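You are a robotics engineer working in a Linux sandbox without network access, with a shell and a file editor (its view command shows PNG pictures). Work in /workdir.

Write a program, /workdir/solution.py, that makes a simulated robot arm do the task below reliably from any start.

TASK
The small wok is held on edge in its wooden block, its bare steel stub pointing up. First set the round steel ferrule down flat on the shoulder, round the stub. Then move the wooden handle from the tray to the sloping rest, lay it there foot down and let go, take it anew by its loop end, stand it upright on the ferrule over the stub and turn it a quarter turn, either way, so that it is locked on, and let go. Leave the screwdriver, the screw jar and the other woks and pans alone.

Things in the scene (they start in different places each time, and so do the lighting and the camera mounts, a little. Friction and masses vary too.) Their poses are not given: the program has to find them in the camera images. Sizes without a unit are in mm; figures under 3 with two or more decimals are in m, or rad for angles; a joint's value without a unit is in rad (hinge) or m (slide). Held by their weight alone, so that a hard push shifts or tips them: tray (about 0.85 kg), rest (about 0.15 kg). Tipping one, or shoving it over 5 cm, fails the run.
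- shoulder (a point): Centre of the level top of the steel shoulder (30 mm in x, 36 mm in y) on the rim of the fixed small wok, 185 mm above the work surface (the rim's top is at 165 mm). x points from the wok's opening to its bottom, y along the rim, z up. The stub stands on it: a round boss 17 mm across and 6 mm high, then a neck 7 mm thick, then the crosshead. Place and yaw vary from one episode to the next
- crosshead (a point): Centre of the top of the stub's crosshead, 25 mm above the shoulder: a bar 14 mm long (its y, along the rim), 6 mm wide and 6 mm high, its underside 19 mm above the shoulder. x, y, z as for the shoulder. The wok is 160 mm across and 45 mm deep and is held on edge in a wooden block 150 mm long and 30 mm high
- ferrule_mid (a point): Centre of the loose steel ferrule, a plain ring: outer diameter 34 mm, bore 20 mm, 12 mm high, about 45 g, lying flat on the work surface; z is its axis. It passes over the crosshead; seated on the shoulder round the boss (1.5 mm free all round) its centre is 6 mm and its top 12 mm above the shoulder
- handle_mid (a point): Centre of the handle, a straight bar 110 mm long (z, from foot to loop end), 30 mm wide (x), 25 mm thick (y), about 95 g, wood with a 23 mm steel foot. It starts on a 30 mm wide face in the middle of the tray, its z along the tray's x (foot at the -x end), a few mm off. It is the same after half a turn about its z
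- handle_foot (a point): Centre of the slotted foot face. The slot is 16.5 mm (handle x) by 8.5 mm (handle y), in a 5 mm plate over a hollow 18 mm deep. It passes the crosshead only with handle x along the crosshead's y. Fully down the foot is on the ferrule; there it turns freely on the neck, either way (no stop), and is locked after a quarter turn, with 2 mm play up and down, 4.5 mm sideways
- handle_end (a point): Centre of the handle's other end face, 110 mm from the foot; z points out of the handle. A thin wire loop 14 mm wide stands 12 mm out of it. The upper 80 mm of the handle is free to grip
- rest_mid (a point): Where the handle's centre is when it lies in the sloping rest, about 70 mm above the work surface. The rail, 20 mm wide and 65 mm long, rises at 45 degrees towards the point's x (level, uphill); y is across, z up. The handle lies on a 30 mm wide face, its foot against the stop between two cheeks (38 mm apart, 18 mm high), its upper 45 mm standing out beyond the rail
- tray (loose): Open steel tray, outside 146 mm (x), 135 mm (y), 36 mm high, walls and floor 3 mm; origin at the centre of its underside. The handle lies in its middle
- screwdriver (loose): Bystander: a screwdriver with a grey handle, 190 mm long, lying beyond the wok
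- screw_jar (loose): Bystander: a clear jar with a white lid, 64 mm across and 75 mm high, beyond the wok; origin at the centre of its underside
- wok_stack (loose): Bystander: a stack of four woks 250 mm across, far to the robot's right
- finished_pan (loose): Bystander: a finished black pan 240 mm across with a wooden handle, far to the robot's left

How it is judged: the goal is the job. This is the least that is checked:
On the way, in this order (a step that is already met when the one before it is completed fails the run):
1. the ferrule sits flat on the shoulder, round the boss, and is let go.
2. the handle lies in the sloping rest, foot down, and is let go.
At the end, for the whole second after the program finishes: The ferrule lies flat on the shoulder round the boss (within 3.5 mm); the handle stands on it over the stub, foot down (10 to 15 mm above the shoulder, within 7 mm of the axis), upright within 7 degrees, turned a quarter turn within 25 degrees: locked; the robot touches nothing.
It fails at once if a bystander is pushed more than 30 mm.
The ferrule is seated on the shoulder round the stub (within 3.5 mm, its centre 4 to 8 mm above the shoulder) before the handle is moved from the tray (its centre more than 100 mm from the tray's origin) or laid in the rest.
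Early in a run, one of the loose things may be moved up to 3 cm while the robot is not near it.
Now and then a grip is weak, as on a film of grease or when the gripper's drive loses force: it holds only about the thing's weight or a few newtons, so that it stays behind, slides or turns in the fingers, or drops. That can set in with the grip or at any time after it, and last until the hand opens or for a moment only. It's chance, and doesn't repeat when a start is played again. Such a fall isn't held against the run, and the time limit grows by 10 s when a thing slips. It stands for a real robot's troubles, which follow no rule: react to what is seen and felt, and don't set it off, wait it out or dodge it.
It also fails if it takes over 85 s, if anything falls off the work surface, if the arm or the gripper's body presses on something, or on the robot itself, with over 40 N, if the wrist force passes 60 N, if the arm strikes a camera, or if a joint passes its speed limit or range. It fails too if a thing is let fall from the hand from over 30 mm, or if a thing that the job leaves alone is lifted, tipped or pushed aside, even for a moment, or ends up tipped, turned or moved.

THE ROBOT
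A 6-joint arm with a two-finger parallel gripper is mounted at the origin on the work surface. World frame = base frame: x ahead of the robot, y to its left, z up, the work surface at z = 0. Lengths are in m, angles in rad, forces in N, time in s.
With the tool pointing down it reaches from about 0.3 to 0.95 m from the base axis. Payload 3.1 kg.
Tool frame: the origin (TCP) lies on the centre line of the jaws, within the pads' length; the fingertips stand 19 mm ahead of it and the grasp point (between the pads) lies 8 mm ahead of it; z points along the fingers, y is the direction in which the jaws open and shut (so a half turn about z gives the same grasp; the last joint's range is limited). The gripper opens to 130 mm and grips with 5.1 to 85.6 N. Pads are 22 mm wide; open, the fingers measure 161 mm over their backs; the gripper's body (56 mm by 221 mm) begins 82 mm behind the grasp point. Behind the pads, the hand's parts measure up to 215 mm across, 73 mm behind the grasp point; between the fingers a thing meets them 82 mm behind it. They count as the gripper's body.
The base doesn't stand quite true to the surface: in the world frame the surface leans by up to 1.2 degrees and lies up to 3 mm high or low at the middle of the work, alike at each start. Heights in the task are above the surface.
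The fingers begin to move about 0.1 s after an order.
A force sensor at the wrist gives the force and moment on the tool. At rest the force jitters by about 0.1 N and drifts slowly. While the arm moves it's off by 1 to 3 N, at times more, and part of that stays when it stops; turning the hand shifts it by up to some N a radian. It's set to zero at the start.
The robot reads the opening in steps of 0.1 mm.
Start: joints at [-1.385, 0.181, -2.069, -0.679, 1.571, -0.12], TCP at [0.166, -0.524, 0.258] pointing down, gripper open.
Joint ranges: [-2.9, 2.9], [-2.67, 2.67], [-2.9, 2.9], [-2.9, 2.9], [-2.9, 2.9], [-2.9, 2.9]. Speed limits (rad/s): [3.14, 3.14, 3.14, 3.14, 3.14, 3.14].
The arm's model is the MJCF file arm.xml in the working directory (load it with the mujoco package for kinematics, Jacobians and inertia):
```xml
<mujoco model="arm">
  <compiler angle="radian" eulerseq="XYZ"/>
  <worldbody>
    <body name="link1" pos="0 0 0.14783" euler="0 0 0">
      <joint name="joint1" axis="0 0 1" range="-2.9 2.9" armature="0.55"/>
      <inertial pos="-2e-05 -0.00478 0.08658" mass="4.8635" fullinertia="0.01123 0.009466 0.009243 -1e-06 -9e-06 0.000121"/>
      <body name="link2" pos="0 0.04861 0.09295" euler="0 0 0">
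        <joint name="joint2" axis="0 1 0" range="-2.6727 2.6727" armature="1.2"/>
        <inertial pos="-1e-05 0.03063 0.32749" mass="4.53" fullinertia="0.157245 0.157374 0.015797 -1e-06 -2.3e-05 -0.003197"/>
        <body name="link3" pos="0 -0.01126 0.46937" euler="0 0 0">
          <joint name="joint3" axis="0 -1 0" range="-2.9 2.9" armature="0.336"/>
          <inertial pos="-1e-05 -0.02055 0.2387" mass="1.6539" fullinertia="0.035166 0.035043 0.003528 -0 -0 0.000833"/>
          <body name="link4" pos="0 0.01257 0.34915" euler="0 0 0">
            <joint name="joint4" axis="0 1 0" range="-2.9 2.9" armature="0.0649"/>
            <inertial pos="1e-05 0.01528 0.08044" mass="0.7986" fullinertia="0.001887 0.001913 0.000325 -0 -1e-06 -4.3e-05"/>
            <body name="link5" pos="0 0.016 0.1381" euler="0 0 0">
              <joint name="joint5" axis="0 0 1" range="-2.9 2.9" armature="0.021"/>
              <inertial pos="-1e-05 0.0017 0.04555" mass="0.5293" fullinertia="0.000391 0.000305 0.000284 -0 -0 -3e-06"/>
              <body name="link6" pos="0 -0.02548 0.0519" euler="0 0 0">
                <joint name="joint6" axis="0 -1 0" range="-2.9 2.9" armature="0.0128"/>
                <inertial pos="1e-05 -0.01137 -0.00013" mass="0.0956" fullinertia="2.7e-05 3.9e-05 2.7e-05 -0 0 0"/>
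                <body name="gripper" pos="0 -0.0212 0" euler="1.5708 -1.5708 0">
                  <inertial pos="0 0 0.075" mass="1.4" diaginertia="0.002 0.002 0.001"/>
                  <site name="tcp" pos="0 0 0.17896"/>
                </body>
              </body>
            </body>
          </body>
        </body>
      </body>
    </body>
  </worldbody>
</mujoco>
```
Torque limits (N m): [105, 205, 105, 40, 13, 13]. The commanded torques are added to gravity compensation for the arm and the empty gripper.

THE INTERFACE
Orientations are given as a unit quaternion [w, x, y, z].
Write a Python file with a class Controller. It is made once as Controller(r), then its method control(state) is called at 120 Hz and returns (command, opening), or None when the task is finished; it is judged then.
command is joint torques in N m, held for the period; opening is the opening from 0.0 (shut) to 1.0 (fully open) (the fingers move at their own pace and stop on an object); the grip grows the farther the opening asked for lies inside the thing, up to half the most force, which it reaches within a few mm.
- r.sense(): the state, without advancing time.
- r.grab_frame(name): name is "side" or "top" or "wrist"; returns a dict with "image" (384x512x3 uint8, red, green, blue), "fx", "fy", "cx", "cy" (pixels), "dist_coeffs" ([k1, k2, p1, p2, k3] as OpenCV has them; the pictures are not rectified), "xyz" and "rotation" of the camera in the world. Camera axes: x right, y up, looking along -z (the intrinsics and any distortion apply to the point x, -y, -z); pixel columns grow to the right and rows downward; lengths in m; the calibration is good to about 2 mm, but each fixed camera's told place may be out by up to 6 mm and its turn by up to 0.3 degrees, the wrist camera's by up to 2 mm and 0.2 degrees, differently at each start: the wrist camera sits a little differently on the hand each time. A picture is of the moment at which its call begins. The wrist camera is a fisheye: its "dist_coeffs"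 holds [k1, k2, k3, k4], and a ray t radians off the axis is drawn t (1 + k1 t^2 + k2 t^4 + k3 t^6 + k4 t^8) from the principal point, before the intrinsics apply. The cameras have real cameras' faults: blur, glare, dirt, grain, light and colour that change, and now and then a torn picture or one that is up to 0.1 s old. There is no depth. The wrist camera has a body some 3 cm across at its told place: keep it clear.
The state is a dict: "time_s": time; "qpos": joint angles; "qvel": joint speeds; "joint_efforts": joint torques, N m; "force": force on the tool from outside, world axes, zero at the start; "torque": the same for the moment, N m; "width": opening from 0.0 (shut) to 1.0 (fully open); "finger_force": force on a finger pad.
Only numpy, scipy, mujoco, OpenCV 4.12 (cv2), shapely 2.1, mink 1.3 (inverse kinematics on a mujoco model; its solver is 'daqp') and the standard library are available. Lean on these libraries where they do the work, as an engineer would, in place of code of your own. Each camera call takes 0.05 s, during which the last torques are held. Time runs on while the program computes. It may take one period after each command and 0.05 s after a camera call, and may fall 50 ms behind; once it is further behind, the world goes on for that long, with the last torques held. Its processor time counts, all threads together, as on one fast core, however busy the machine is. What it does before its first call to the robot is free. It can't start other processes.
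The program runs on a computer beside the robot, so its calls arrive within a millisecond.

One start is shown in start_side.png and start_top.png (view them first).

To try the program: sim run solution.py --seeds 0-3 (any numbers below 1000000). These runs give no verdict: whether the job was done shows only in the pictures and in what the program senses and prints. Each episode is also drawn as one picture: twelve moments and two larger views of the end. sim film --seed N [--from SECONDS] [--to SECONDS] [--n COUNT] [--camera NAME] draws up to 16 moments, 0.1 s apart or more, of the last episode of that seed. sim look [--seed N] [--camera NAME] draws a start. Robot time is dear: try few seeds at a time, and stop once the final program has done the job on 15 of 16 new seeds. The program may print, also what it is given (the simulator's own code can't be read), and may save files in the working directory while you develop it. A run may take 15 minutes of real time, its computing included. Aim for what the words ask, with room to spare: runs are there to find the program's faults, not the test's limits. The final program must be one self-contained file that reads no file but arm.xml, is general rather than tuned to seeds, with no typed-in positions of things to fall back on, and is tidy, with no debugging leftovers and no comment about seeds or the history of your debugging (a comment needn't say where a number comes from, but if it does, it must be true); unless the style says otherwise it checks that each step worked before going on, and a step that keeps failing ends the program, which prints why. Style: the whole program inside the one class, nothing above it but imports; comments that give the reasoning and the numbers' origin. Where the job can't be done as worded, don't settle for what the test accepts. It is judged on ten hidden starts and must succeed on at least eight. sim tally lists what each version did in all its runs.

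```bash
cd /workdir; ls -la; cat arm.xml | head -50; sim --help; nproc; python -V
```

View /workdir/start_side.png

View /workdir/start_top.png

```text
total 504
drwxr-xr-x  3 agent agent   4096 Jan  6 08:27 .
drwxr-xr-x 23 root  root    4096 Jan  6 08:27 ..
-rw-r--r--  1 agent agent   2080 Jan  1  1970 arm.xml
drwxr-xr-x  2 agent agent   4096 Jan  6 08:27 pics
-rw-r--r--  1 agent agent 244663 Jan  1  1970 start_side.png
-rw-r--r--  1 agent agent 253764 Jan  1  1970 start_top.png
<mujoco model="arm">
  <compiler angle="radian" eulerseq="XYZ"/>
  <worldbody>
    <body name="link1" pos="0 0 0.14783" euler="0 0 0">
      <joint name="joint1" axis="0 0 1" range="-2.9 2.9" armature="0.55"/>
      <inertial pos="-2e-05 -0.00478 0.08658" mass="4.8635" fullinertia="0.01123 0.009466 0.009243 -1e-06 -9e-06 0.000121"/>
      <body name="link2" pos="0 0.04861 0.09295" euler="0 0 0">
        <joint name="joint2" axis="0 1 0" range="-2.6727 2.6727" armature="1.2"/>
        <inertial pos="-1e-05 0.03063 0.32749" mass="4.53" fullinertia="0.157245 0.157374 0.015797 -1e-06 -2.3e-05 -0.003197"/>
        <body name="link3" pos="0 -0.01126 0.46937" euler="0 0 0">
          <joint name="joint3" axis="0 -1 0" range="-2.9 2.9" armature="0.336"/>
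          <inertial pos="-1e-05 -0.02055 0.2387" mass="1.6539" fullinertia="0.035166 0.035043 0.003528 -0 -0 0.000833"/>
          <body name="link4" pos="0 0.01257 0.34915" euler="0 0 0">
            <joint name="joint4" axis="0 1 0" range="-2.9 2.9" armature="0.0649"/>
            <inertial pos="1e-05 0.01528 0.08044" mass="0.7986" fullinertia="0.001887 0.001913 0.000325 -0 -1e-06 -4.3e-05"/>
            <body name="link5" pos="0 0.016 0.1381" euler="0 0 0">
              <joint name="joint5" axis="0 0 1" range="-2.9 2.9" armature="0.021"/>
              <inertial pos="-1e-05 0.0017 0.04555" mass="0.5293" fullinertia="0.000391 0.000305 0.000284 -0 -0 -3e-06"/>
              <body name="link6" pos="0 -0.02548 0.0519" euler="0 0 0">
                <joint name="joint6" axis="0 -1 0" range="-2.9 2.9" armature="0.0128"/>
                <inertial pos="1e-05 -0.01137 -0.00013" mass="0.0956" fullinertia="2.7e-05 3.9e-05 2.7e-05 -0 0 0"/>
                <body name="gripper" pos="0 -0.0212 0" euler="1.5708 -1.5708 0">
                  <inertial pos="0 0 0.075" mass="1.4" diaginertia="0.002 0.002 0.001"/>
                  <site name="tcp" pos="0 0 0.17896"/>
                </body>
              </body>
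            </body>
          </body>
        </body>
      </body>
    </body>
  </worldbody>
</mujoco>usage: sim [-h] {run,look,film,tally} ...

positional arguments:
  {run,look,film,tally}

options:
  -h, --help            show this help message and exit
4
Python 3.13.15
```

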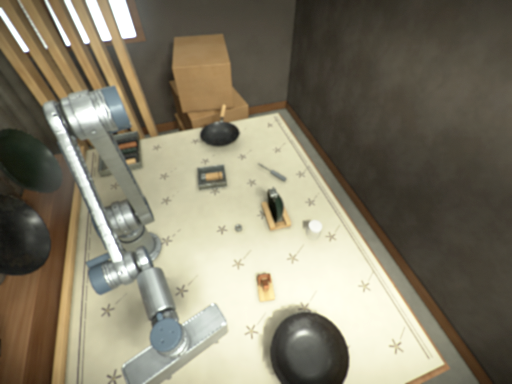

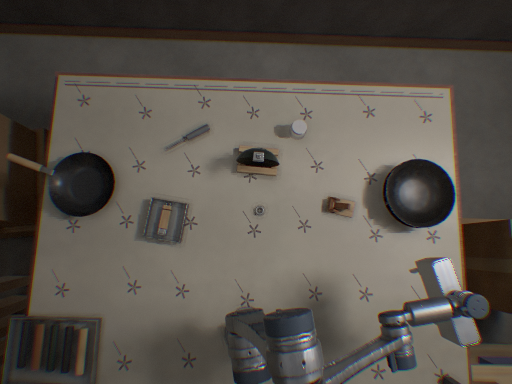

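```bash
cd /workdir; for c in run look film tally; do sim $c --help; done; ls pics; sim tally
```

```bash
cd /workdir; for s in 1 2 3 4 5 6; do sim look --seed $s --camera top; done; sim look --seed 1 --camera wrist; ls pics
```

```text
usage: sim run [-h] [--seeds SEEDS] [--film] program

positional arguments:
  program

options:
  -h, --help     show this help message and exit
  --seeds SEEDS
  --film
usage: sim look [-h] [--seed SEED] [--camera CAMERA]

options:
  -h, --help       show this help message and exit
  --seed SEED
  --camera CAMERA
usage: sim film [-h] [--seed SEED] [--from START] [--to STOP] [--n N]
                [--camera CAMERA]

options:
  -h, --help       show this help message and exit
  --seed SEED
  --from START
  --to STOP
  --n N
  --camera CAMERA
usage: sim tally [-h] [program]

positional arguments:
  program

options:
  -h, --help  show this help message and exit
no runs yet
```

```text
picture: /workdir/pics/look_1.png
picture: /workdir/pics/look_2.png
picture: /workdir/pics/look_3.png
picture: /workdir/pics/look_4.png
picture: /workdir/pics/look_5.png
picture: /workdir/pics/look_6.png
picture: /workdir/pics/look_7.png
look_1.png
look_2.png
look_3.png
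look_4.png
look_5.png
look_6.png
look_7.png
```

```bash
cd /workdir; python -c "
import cv2,numpy as np
I=[cv2.imread(f'pics/look_{i}.png') for i in range(1,8)]
print([i.shape for i in I])
cv2.imwrite('m.png',np.vstack([np.hstack(I[0:3]),np.hstack(I[3:6])]))
"
```

View /workdir/m.png

View /workdir/pics/look_7.png

```text
[(384, 512, 3), (384, 512, 3), (384, 512, 3), (384, 512, 3), (384, 512, 3), (384, 512, 3), (384, 512, 3)]
```

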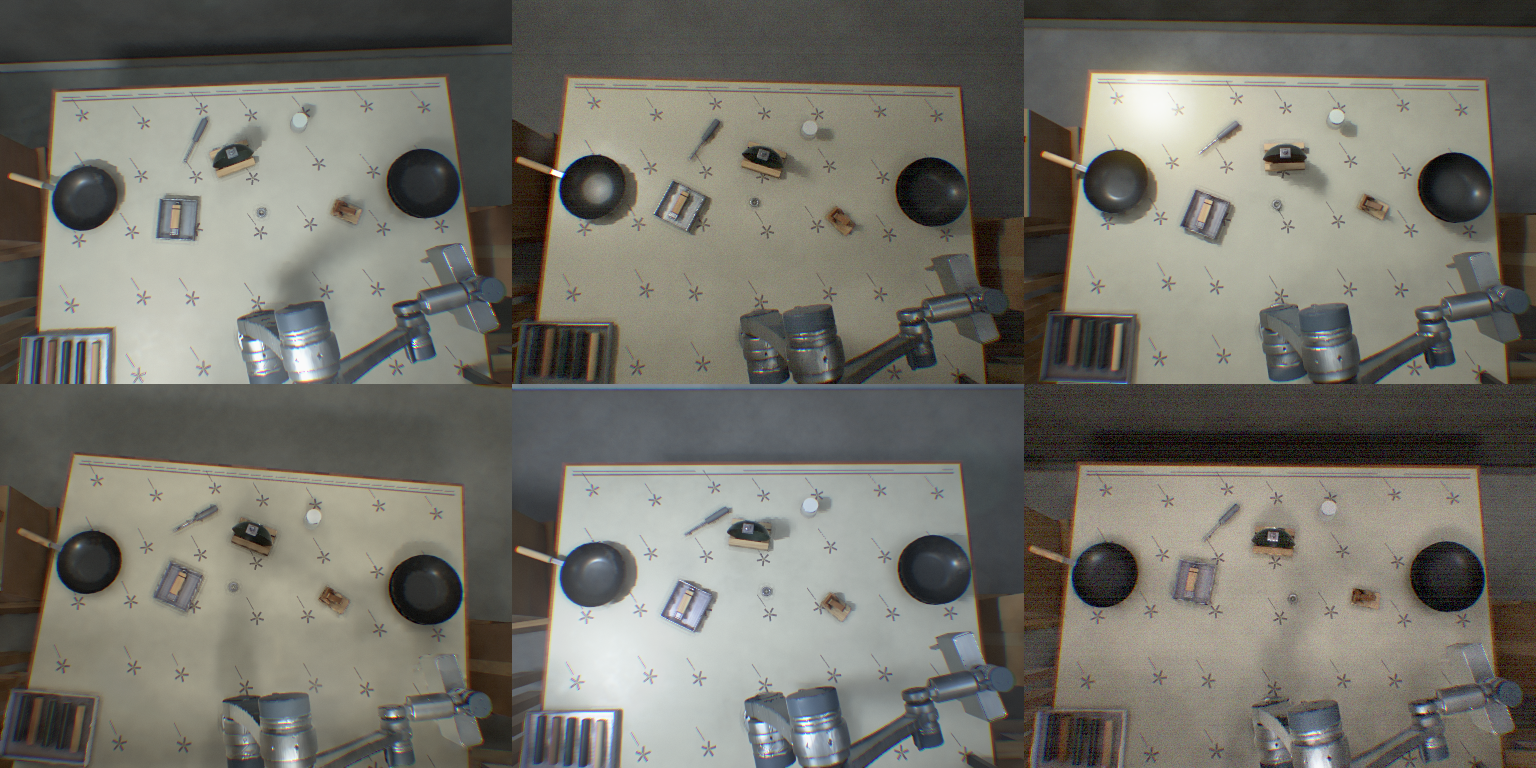

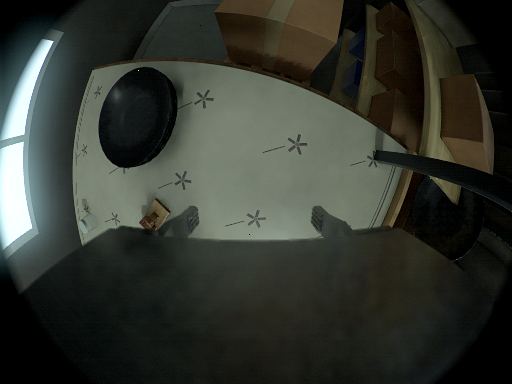

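```bash
cd /workdir; mkdir -p dev data; cat > dev/p0.py <<'E'
import numpy as np, mujoco, pickle
np.set_printoptions(precision=4,suppress=True)
class Controller:
    def __init__(s,r):
        s.r=r; s.m=mujoco.MjModel.from_xml_path('arm.xml'); s.d=mujoco.MjData(s.m); s.n=0
    def control(s,st):
        if s.n==0:
            print(st)
            s.d.qpos[:]=st['qpos']; mujoco.mj_forward(s.m,s.d)
            p=s.d.site_xpos[0]; R=s.d.site_xmat[0].reshape(3,3); print(p,R)
            for c in ['top','side','wrist']:
                f=s.r.grab_frame(c); print(c,{k:v for k,v in f.items() if k!='image'}, s.r.sense()['time_s'])
            print(R.T@(np.array(f['xyz'])-p))
            from scipy.spatial.transform import Rotation as Ro
            q=np.array(f['rotation']); 
            Rc=q if q.size==9 else Ro.from_quat(q,scalar_first=True).as_matrix()
            print(R.T@Rc)
        s.n+=1
        if s.n%20==0: print(st['time_s'],np.array(st['qpos']),np.array(st['qvel']),np.array(st['joint_efforts']),np.array(st['force']),st['width'])
        if s.n>100: return None
        return np.zeros(6),0.0
E
sim run dev/p0.py --seeds 0
```

```text
seed 0: ran (2.28 s)
  peaks (forces smoothed over 0.04 s; joint_speed as a share of its limit): {'wrist_N': 1.94, 'joint_speed': 0.01}
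  printed:
    {'time_s': 0.0, 'qpos': array([-1.3844,  0.1849, -2.0736, -0.6768,  1.5733, -0.1201]), 'qvel': array([ 0.0014, -0.0008, -0.0029, -0.0012, -0.0024, -0.0001]), 'joint_efforts': array([ -0.0422, -22.2394,  14.4817,  -4.3493,  -0.0084,   0.0044]), 'force': array([0., 0., 0.]), 'torque': array([-0.    , -0.0004,  0.0002]), 'finger_force': 0.0, 'width': 1.000230096640589}
    [ 0.1661 -0.5219  0.2528] [[ 0.3017 -0.9534  0.0005]
     [-0.9533 -0.3017  0.0112]
     [-0.0105 -0.0038 -0.9999]]
    top {'fx': 391.672, 'fy': 391.672, 'cx': 253.02800000000002, 'cy': 173.652, 'dist_coeffs': array([0., 0., 0., 0., 0.]), 'xyz': array([0.2703, 0.0236, 1.4301]), 'rotation': array([-0.7013, -0.0674,  0.0791,  0.7053])} 0.05
    side {'fx': 267.4285714285714, 'fy': 267.4285714285714, 'cx': 257.1, 'cy': 196.29999999999998, 'dist_coeffs': array([-0.0298,  0.    ,  0.    ,  0.    ,  0.    ]), 'xyz': array([ 0.2951, -0.6621,  1.0264]), 'rotation': array([ 0.9312,  0.3243, -0.0634, -0.1541])} 0.1
    wrist {'fx': 170.4, 'fy': 170.48000000000002, 'cx': 255.5, 'cy': 191.5, 'dist_coeffs': array([-0.0129, -0.0052,  0.    ,  0.    ]), 'xyz': array([ 0.1862, -0.5901,  0.412 ]), 'rotation': array([-0.1515,  0.0173, -0.1219,  0.9808])} 0.15
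    [ 0.0694  0.0008 -0.1599]
    [[-0.0002  0.9722  0.2341]
     [ 1.      0.0004 -0.0007]
     [-0.0008  0.2341 -0.9722]]
    0.3083 [-1.3843  0.1848 -2.0734 -0.677   1.5733 -0.1201] [ 0.0004 -0.0004 -0.0028 -0.0014 -0.     -0.0001] [ -0.0422 -21.7058  14.6637  -4.3531  -0.0249  -0.0013] [-0.0254 -0.5211  1.4482] 0.9367234238380119
    0.475 [-1.3843  0.1848 -2.0734 -0.677   1.5733 -0.1201] [ 0.0025  0.0018  0.002   0.002  -0.0009  0.0002] [ -0.0646 -21.7023  14.6892  -4.3246  -0.013   -0.0078] [-0.0494 -0.6315  1.1101] 0.5810860561435803
    0.6417 [-1.3842  0.1848 -2.0734 -0.677   1.5733 -0.1201] [ 0.0003  0.0017 -0.002   0.001  -0.0001  0.0021] [ -0.0519 -21.6865  14.6818  -4.331   -0.0018  -0.018 ] [-0.1895 -0.3443  1.4441] 0.1989875747814082
    0.8083 [-1.3842  0.1848 -2.0734 -0.6769  1.5733 -0.1201] [-0.0004  0.0017 -0.0018  0.0024  0.0017  0.0006] [ -0.0635 -21.7072  14.6676  -4.3486  -0.0099  -0.0058] [-0.0034 -0.5951  1.2012] 0.0074091118269673266
    0.975 [-1.3842  0.1848 -2.0735 -0.6769  1.5733 -0.1201] [ 0.001   0.0005 -0.0002 -0.0013 -0.0004 -0.0005] [ -0.0437 -21.6882  14.6621  -4.3338   0.006   -0.011 ] [ 0.0341 -0.2863  0.9692] 0.0031753336401288542
seed 0 drawn, picture: /workdir/pics/film_1_0.png
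1 run
```

```bash
cd /workdir; cat > dev/p1.py <<'E'
import numpy as np, mujoco, pickle, time
from scipy.spatial.transform import Rotation as Ro, Slerp
from scipy.interpolate import CubicSpline
np.set_printoptions(precision=4,suppress=True)
class Controller:
    def __init__(s,r):
        s.r=r; s.m=mujoco.MjModel.from_xml_path('arm.xml'); s.d=mujoco.MjData(s.m); s.gen=None; s.log=[]; s.fr=[]
        s.open=1.0; s.I=np.zeros(6)
    def fk(s,q):
        s.d.qpos[:]=q; mujoco.mj_kinematics(s.m,s.d); mujoco.mj_comPos(s.m,s.d)
        return s.d.site_xpos[0].copy(), s.d.site_xmat[0].reshape(3,3).copy()
    def ik(s,p,R,q):
        q=q.copy(); J=np.zeros((6,6))
        for i in range(50):
            p0,R0=s.fk(q); e=np.r_[p-p0,Ro.from_matrix(R@R0.T).as_rotvec()]
            if abs(e).max()<1e-6: break
            mujoco.mj_jacSite(s.m,s.d,J[:3],J[3:],0)
            dq=np.linalg.solve(J.T@J+1e-6*np.eye(6),J.T@e); q+=dq*min(1,.3/abs(dq).max())
        return q
    def down(s,yaw): 
        c,n=np.cos(yaw),np.sin(yaw); return np.array([[c,n,0],[n,-c,0],[0,0,-1.]])
    def move(s,p,R,T):
        p0,R0=s.fk(s.qd); u=np.linspace(0,1,12); sl=Slerp([0,1],Ro.from_matrix([R0,R])); Q=[s.qd]
        for a in u[1:]: Q.append(s.ik(p0+a*(np.array(p)-p0),sl(a).as_matrix(),Q[-1]))
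        sp=CubicSpline(u,Q); t0=s.st['time_s']
        while True:
            x=min(1,(s.st['time_s']-t0)/T); a=10*x**3-15*x**4+6*x**5; da=(30*x**2-60*x**3+30*x**4)/T; dda=(60*x-180*x**2+120*x**3)/T**2
            s.qd=sp(a); s.vd=sp(a,1)*da; s.ad=sp(a,2)*da**2+sp(a,1)*dda
            yield
            if x>=1: break
    def wait(s,T):
        t0=s.st['time_s']
        while s.st['time_s']<t0+T: yield
    def snap(s,c,tag):
        st=s.r.sense(); f=s.r.grab_frame(c); f.update(cam=c,tag=tag,st=st); s.fr.append(f); yield
    def main(s):
        for i in range(3):
            yield from s.snap('top','start')
        yield from s.snap('side','start')
        for tag,p,yaw,T in [('rest_hi',(.42,-.25,.2),0,1.5),('rest_lo',(.45,-.25,.11),0,1),('fer',(.42,0,.12),0,1.2),('fer_lo',(.42,0,.05),0,.8),('tray',(.40,.27,.14),0,1.2),('tray_lo',(.40,.27,.08),0,.8),('up',(.45,.2,.26),0,1),('wok',(.56,0,.245),0,1.2),('wok2',(.62,-.07,.245),1.57,1.5),('wok3',(.62,.07,.245),-1.57,2.2)]:
            yield from s.move(p,s.down(yaw),T); yield from s.wait(.4)
            yield from s.snap('wrist',tag);yield from s.snap('wrist',tag)
        pickle.dump((s.fr,s.log),open('data/g_%d.pkl'%(int(s.fr[0]['xyz'][0]*1e4)),'wb'))
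    def control(s,st):
        s.st=st; q=np.array(st['qpos']); v=np.array(st['qvel'])
        if s.gen is None: s.gen=s.main(); s.qd=q.copy(); s.vd=np.zeros(6); s.ad=np.zeros(6)
        try: next(s.gen)
        except StopIteration: return None
        s.st=st=s.r.sense(); q=np.array(st['qpos']); v=np.array(st['qvel'])
        s.d.qpos[:]=q; s.d.qvel[:]=0; mujoco.mj_forward(s.m,s.d); g=s.d.qfrc_bias.copy()
        s.d.qvel[:]=s.vd; mujoco.mj_forward(s.m,s.d); M=np.zeros((6,6)); 
        for i in range(6): mujoco.mj_mulM(s.m,s.d,M[i],np.eye(6)[i])
        e=s.qd-q; w=25
        s.I+=e/120
        tau=M@(s.ad+w*w*e+2*w*.9*(s.vd-v)+w*w*5*s.I)+s.d.qfrc_bias-g
        s.log.append(np.r_[st['time_s'],q,v,s.qd,s.vd,s.ad,tau,st['force'],st['torque'],st['joint_efforts']-g])
        return tau,s.open
E
sim run dev/p1.py --seeds 1; ls data
```

```text
seed 1: ran (19.25 s)
  peaks (forces smoothed over 0.04 s; joint_speed as a share of its limit): {'wrist_N': 3.33, 'joint_speed': 0.95}
seed 1 drawn, picture: /workdir/pics/film_2_1.png
1 run
g_2525.pkl
```

```bash
cd /workdir; python -c "import matplotlib; print(matplotlib.__version__)"; cat > dev/v.py <<'E'
import pickle,cv2,numpy as np,sys
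np.set_printoptions(precision=3,suppress=True,linewidth=200)
fr,log=pickle.load(open(sys.argv[1],'rb'));L=np.array(log)
W=[f for f in fr if f['cam']=='wrist'][::2]
I=[cv2.putText(f['image'][:270,76:436,::-1].copy(),f['tag'],(5,15),0,.5,(0,255,255)) for f in W]
while len(I)%4: I.append(I[0]*0)
cv2.imwrite('m.png',np.vstack([np.hstack(I[i:i+4]) for i in range(0,len(I),4)]))
for r in L[:420:8]: print('%.2f'%r[0],(r[13:19]-r[1:7])*1e3,r[19:25],r[31:37],r[37:40])
E
python dev/v.py data/g_2525.pkl
```

View /workdir/m.png

View /workdir/pics/film_2_1.png

```text
0.05 [-0.026  0.162 -0.171  0.148  0.006  0.004] [0. 0. 0. 0. 0. 0.] [ 0.016  0.287 -0.245  0.064 -0.001 -0.002] [ 0.002 -0.552  1.844]
0.27 [-0.05   0.045 -0.143  0.033  0.01  -0.075] [ 0.005 -0.003 -0.005 -0.003 -0.    -0.007] [ 0.746 -0.288 -0.745  0.106  0.042 -0.009] [-0.026 -0.11   0.678]
0.33 [ 1.231 -0.649 -1.536 -0.741  0.013 -1.898] [ 0.043 -0.02  -0.043 -0.023 -0.    -0.055] [ 3.377 -4.066 -3.329  0.3    0.175 -0.069] [-0.055 -0.389  0.523]
0.40 [ 2.929 -2.36  -4.964 -3.23   4.966 -8.862] [ 0.109 -0.051 -0.106 -0.057 -0.001 -0.138] [ 6.528 -7.738 -5.28   0.17   0.406 -0.204] [-0.893 -1.705  2.083]
0.47 [  1.074  -2.659  -6.221  -8.487   4.244 -21.458] [ 0.195 -0.087 -0.184 -0.101 -0.001 -0.241] [ 4.322 -7.063 -5.472 -0.486  0.364 -0.391] [-0.688 -0.984  1.821]
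0.53 [  0.103  -1.72   -6.666 -16.147   4.033 -31.525] [ 0.295 -0.123 -0.265 -0.147 -0.001 -0.352] [ 4.904 -7.105 -4.849 -1.416  0.414 -0.505] [-2.131  0.049  1.701]
0.60 [ -0.015  -0.856  -6.028 -18.546   2.525 -33.363] [ 0.405 -0.153 -0.338 -0.192 -0.002 -0.458] [ 5.498 -6.832 -4.894 -1.417  0.427 -0.581] [-1.032 -0.818  1.346]
0.67 [  0.109  -0.324  -4.537 -15.399   0.85  -31.4  ] [ 0.518 -0.17  -0.393 -0.231 -0.002 -0.549] [ 5.412 -6.224 -4.87  -1.343  0.396 -0.637] [-1.554 -0.965  0.273]
0.73 [  0.277   0.012  -2.909 -10.773  -0.388 -27.267] [ 0.631 -0.17  -0.424 -0.264 -0.002 -0.618] [ 5.363 -5.593 -4.49  -1.356  0.376 -0.672] [-0.914 -0.379 -0.636]
0.80 [  0.458   0.234  -1.652  -6.707  -1.164 -22.103] [ 0.736 -0.152 -0.428 -0.288 -0.002 -0.661] [ 5.004 -5.162 -3.73  -1.506  0.346 -0.687] [-0.624 -1.412  1.671]
0.87 [  0.615   0.267  -0.762  -3.734  -1.564 -16.436] [ 0.826 -0.115 -0.404 -0.302 -0.002 -0.678] [ 4.831 -4.629 -3.437 -1.538  0.33  -0.689] [-0.511 -0.287  0.514]
0.93 [  0.575   0.273  -0.152  -1.695  -1.746 -10.713] [ 0.894 -0.063 -0.357 -0.307 -0.002 -0.673] [ 4.262 -2.97  -3.89  -1.305  0.279 -0.672] [-1.003 -0.106  0.717]
1.00 [ 0.594  0.23   0.225 -0.363 -1.952 -5.09 ] [ 0.931 -0.003 -0.292 -0.303 -0.003 -0.648] [ 3.503 -3.594 -3.059 -1.499  0.208 -0.646] [ 0.339 -0.43   2.489]
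1.07 [ 0.554  2.015  0.697 -1.259 -3.103  0.447] [ 0.931  0.057 -0.217 -0.288 -0.003 -0.61 ] [ 3.216  6.187 -3.183 -1.344  0.19  -0.61 ] [-0.892  0.017  1.121]
1.13 [-0.903  4.926  1.219 -3.241 -5.928  5.11 ] [ 0.894  0.108 -0.143 -0.264 -0.003 -0.562] [ 0.132  9.176 -2.973 -1.288 -0.093 -0.565] [-0.709  1.859  0.605]
1.20 [ 0.933  4.861  1.285 -3.274 -8.419  8.7  ] [ 0.822  0.144 -0.076 -0.231 -0.003 -0.506] [ 2.091  6.157 -2.864 -1.41  -0.1   -0.523] [0.303 0.819 0.367]
1.27 [ 1.625  3.645  1.065 -2.171 -8.667  8.563] [ 0.72   0.16  -0.023 -0.193 -0.003 -0.441] [ 1.285  5.425 -2.977 -1.373 -0.228 -0.494] [1.324 1.763 1.596]
1.33 [ 1.396  2.301  1.106 -0.526 -8.87   8.854] [ 0.598  0.156  0.012 -0.153 -0.002 -0.369] [ 0.692  4.231 -2.443 -1.352 -0.345 -0.455] [2.061 1.417 1.666]
1.40 [ 0.982  1.421  2.562  2.615 -9.036  9.504] [ 0.465  0.135  0.029 -0.113 -0.002 -0.29 ] [ 0.061  4.306 -0.897 -1.326 -0.452 -0.415] [1.961 1.917 0.746]
1.47 [ 0.67   0.886  4.655  6.157 -8.559 10.345] [ 0.331  0.104  0.031 -0.077 -0.001 -0.209] [-0.014  4.008  0.96  -1.346 -0.468 -0.374] [1.566 2.406 0.249]
1.53 [ 0.327  0.59   6.529  9.344 -6.233 11.184] [ 0.206  0.068  0.024 -0.047 -0.001 -0.132] [-0.177  4.169  2.465 -1.272 -0.451 -0.333] [0.726 1.853 1.172]
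1.60 [ 0.107  0.39   7.764 11.419 -3.635 11.603] [ 0.101  0.034  0.013 -0.022 -0.    -0.065] [ 0.144  4.619  3.817 -1.197 -0.405 -0.298] [0.409 1.835 0.354]
1.67 [-0.091  0.2    7.592 11.561 -1.555 11.36 ] [ 0.028  0.009  0.004 -0.006 -0.    -0.018] [ 0.88   4.215  3.899 -1.133 -0.338 -0.275] [0.26  1.391 0.783]
1.73 [-0.217 -0.024  5.945 11.484 -0.128 11.013] [ 0.  0.  0. -0. -0. -0.] [ 1.65   5.218  3.173 -0.653 -0.285 -0.248] [0.484 0.855 1.382]
1.80 [ 0.237 -0.278  4.507 11.46   0.363 11.015] [ 0.  0.  0. -0. -0. -0.] [ 1.912  5.233  3.294 -0.407 -0.267 -0.216] [0.211 0.704 1.492]
1.87 [ 1.432 -0.458  3.529 11.472  0.505 10.993] [ 0.  0.  0. -0. -0. -0.] [ 3.036  4.093  3.508 -0.255 -0.201 -0.185] [-0.293  0.472  1.693]
1.93 [ 0.076 -0.529  2.857 11.471  5.727 10.961] [ 0.  0.  0. -0. -0. -0.] [ 1.916  5.482  3.059  0.176 -0.105 -0.153] [0.733 0.604 0.965]
2.00 [-0.935 -0.533  2.511 11.463  3.963 10.96 ] [ 0.  0.  0. -0. -0. -0.] [ 1.469  5.081  3.371  0.357 -0.137 -0.123] [0.44  0.696 1.089]
2.07 [-1.082 -0.533  2.28  11.462  1.921 10.953] [ 0.  0.  0. -0. -0. -0.] [ 1.513  5.555  3.166  0.699 -0.162 -0.089] [0.06  0.89  1.132]
2.13 [-1.086 -0.543  2.275 11.461  1.813 10.96 ] [ 0.  0.  0. -0. -0. -0.] [ 1.304  5.296  3.398  0.889 -0.163 -0.059] [0.235 0.735 1.167]
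2.30 [-1.068 -0.459  2.201 11.276  1.822 10.985] [ 0.002  0.012 -0.004 -0.016 -0.     0.002] [ 1.131  6.409  3.331  1.049 -0.157 -0.025] [0.501 0.88  1.38 ]
2.37 [-0.689 -0.349  1.414  8.031  1.941 11.371] [ 0.011  0.071 -0.021 -0.091 -0.     0.011] [ 1.976  7.641  2.729  0.779 -0.076  0.018] [0.651 0.769 1.91 ]
2.43 [-0.091  0.014 -0.777 -1.643  4.01  12.515] [ 0.024  0.159 -0.045 -0.204 -0.     0.024] [ 2.173  8.819  2.163 -0.263  0.012  0.07 ] [-0.266  0.14   2.315]
2.50 [  0.105   0.676  -4.478 -18.157   5.861  14.608] [ 0.038  0.259 -0.068 -0.327 -0.     0.038] [ 2.127  8.864  0.848 -1.641  0.092  0.136] [-0.163  1.179  1.606]
2.57 [ -0.187   0.924  -9.697 -30.039   5.837  17.628] [ 0.052  0.355 -0.085 -0.44  -0.     0.052] [ 1.934  9.07  -3.746 -1.578  0.108  0.218] [-0.286  1.21   0.968]
2.63 [ -0.474   0.723 -13.086 -32.532   5.834  21.427] [ 0.062  0.436 -0.091 -0.526 -0.     0.062] [ 2.073  8.828 -4.584 -1.533  0.153  0.314] [0.554 0.448 2.223]
2.70 [ -0.612   0.579 -11.242 -26.643   5.828  23.654] [ 0.068  0.49  -0.085 -0.575 -0.     0.068] [ 2.271  7.454 -3.97  -1.574  0.216  0.356] [0.221 0.059 2.093]
2.77 [ -0.617   0.478  -7.787 -18.338   5.82   20.585] [ 0.069  0.511 -0.07  -0.581 -0.     0.069] [ 2.098  5.942 -3.08  -1.668  0.242  0.365] [-0.103  0.731  1.6  ]
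2.83 [ -0.565   0.426  -4.622 -10.82    5.802  15.523] [ 0.065  0.494 -0.05  -0.544 -0.     0.065] [ 1.925  5.09  -3.364 -1.491  0.271  0.362] [0.643 0.675 1.018]
2.90 [-0.542  0.388 -2.208 -5.158  5.73  10.032] [ 0.057  0.441 -0.031 -0.472 -0.     0.057] [ 1.919  3.021 -2.717 -1.622  0.294  0.351] [0.031 0.762 0.59 ]
2.97 [-0.464  0.274 -0.648 -1.365  4.226  5.21 ] [ 0.045  0.357 -0.016 -0.373 -0.     0.045] [ 1.662  2.727 -3.017 -1.456  0.253  0.337] [-0.058  0.719  0.58 ]
3.03 [-0.378  0.191  0.237  0.957  2.186  1.418] [ 0.032  0.255 -0.006 -0.261 -0.     0.032] [ 1.873  2.181 -2.894 -1.421  0.256  0.319] [0.976 0.687 0.462]
3.10 [-0.275  0.029  0.635  2.332  0.333 -1.219] [ 0.019  0.149 -0.002 -0.151 -0.     0.019] [ 1.657  2.202 -3.016 -1.315  0.235  0.306] [0.215 0.686 0.469]
3.17 [-0.226 -0.11   0.775  2.865 -0.333 -2.882] [ 0.007  0.058 -0.    -0.058 -0.     0.007] [ 1.759  3.029 -2.938 -1.275  0.225  0.295] [0.345 0.669 0.675]
3.23 [-0.091 -0.177  0.749  2.962 -0.316 -3.562] [ 0.001  0.005 -0.    -0.005 -0.     0.001] [ 2.045  4.336 -2.985 -1.243  0.242  0.286] [0.559 0.675 0.873]
3.30 [-0.093 -0.243  0.726  2.945 -0.064 -3.62 ] [ 0.  0. -0. -0. -0.  0.] [ 1.878  4.904 -2.97  -1.172  0.238  0.278] [0.126 0.223 1.292]
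3.37 [-0.086 -0.232  0.73   2.95   0.307 -3.62 ] [ 0.  0. -0. -0. -0.  0.] [ 1.766  5.535 -2.926 -1.056  0.24   0.268] [0.269 0.577 1.508]
3.43 [-0.096 -0.234  0.729  2.953  0.609 -3.617] [ 0.  0. -0. -0. -0.  0.] [ 1.61   5.553 -2.809 -1.014  0.244  0.257] [0.144 0.618 1.328]
3.50 [-0.103 -0.243  0.74   2.935  0.722 -3.619] [ 0.  0. -0. -0. -0.  0.] [ 1.671  5.694 -2.851 -0.932  0.262  0.248] [0.306 0.89  1.122]
3.57 [-0.098 -0.243  0.744  2.938  0.732 -3.618] [ 0.  0. -0. -0. -0.  0.] [ 1.641  5.586 -2.778 -0.863  0.26   0.236] [0.219 0.614 0.909]
3.63 [-0.1   -0.243  0.745  2.944  0.728 -3.619] [ 0.  0. -0. -0. -0.  0.] [ 1.865  5.607 -2.618 -0.822  0.281  0.225] [0.436 0.762 1.224]
3.80 [-0.087 -0.245  0.739  2.932  0.721 -3.613] [ 0.002 -0.001 -0.002 -0.001 -0.     0.002] [ 2.326  4.694 -2.784 -0.817  0.31   0.219] [0.446 0.695 1.151]
3.87 [ 0.117 -0.754 -0.003  2.342  1.867 -2.535] [ 0.038 -0.019 -0.042 -0.023 -0.     0.038] [ 4.014  0.797 -4.189 -0.939  0.387  0.25 ] [ 0.277 -0.1    1.422]
Traceback (most recent call last):
  File "<string>", line 1, in <module>
    import matplotlib; print(matplotlib.__version__)
    ^^^^^^^^^^^^^^^^^
ModuleNotFoundError: No module named 'matplotlib'
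```

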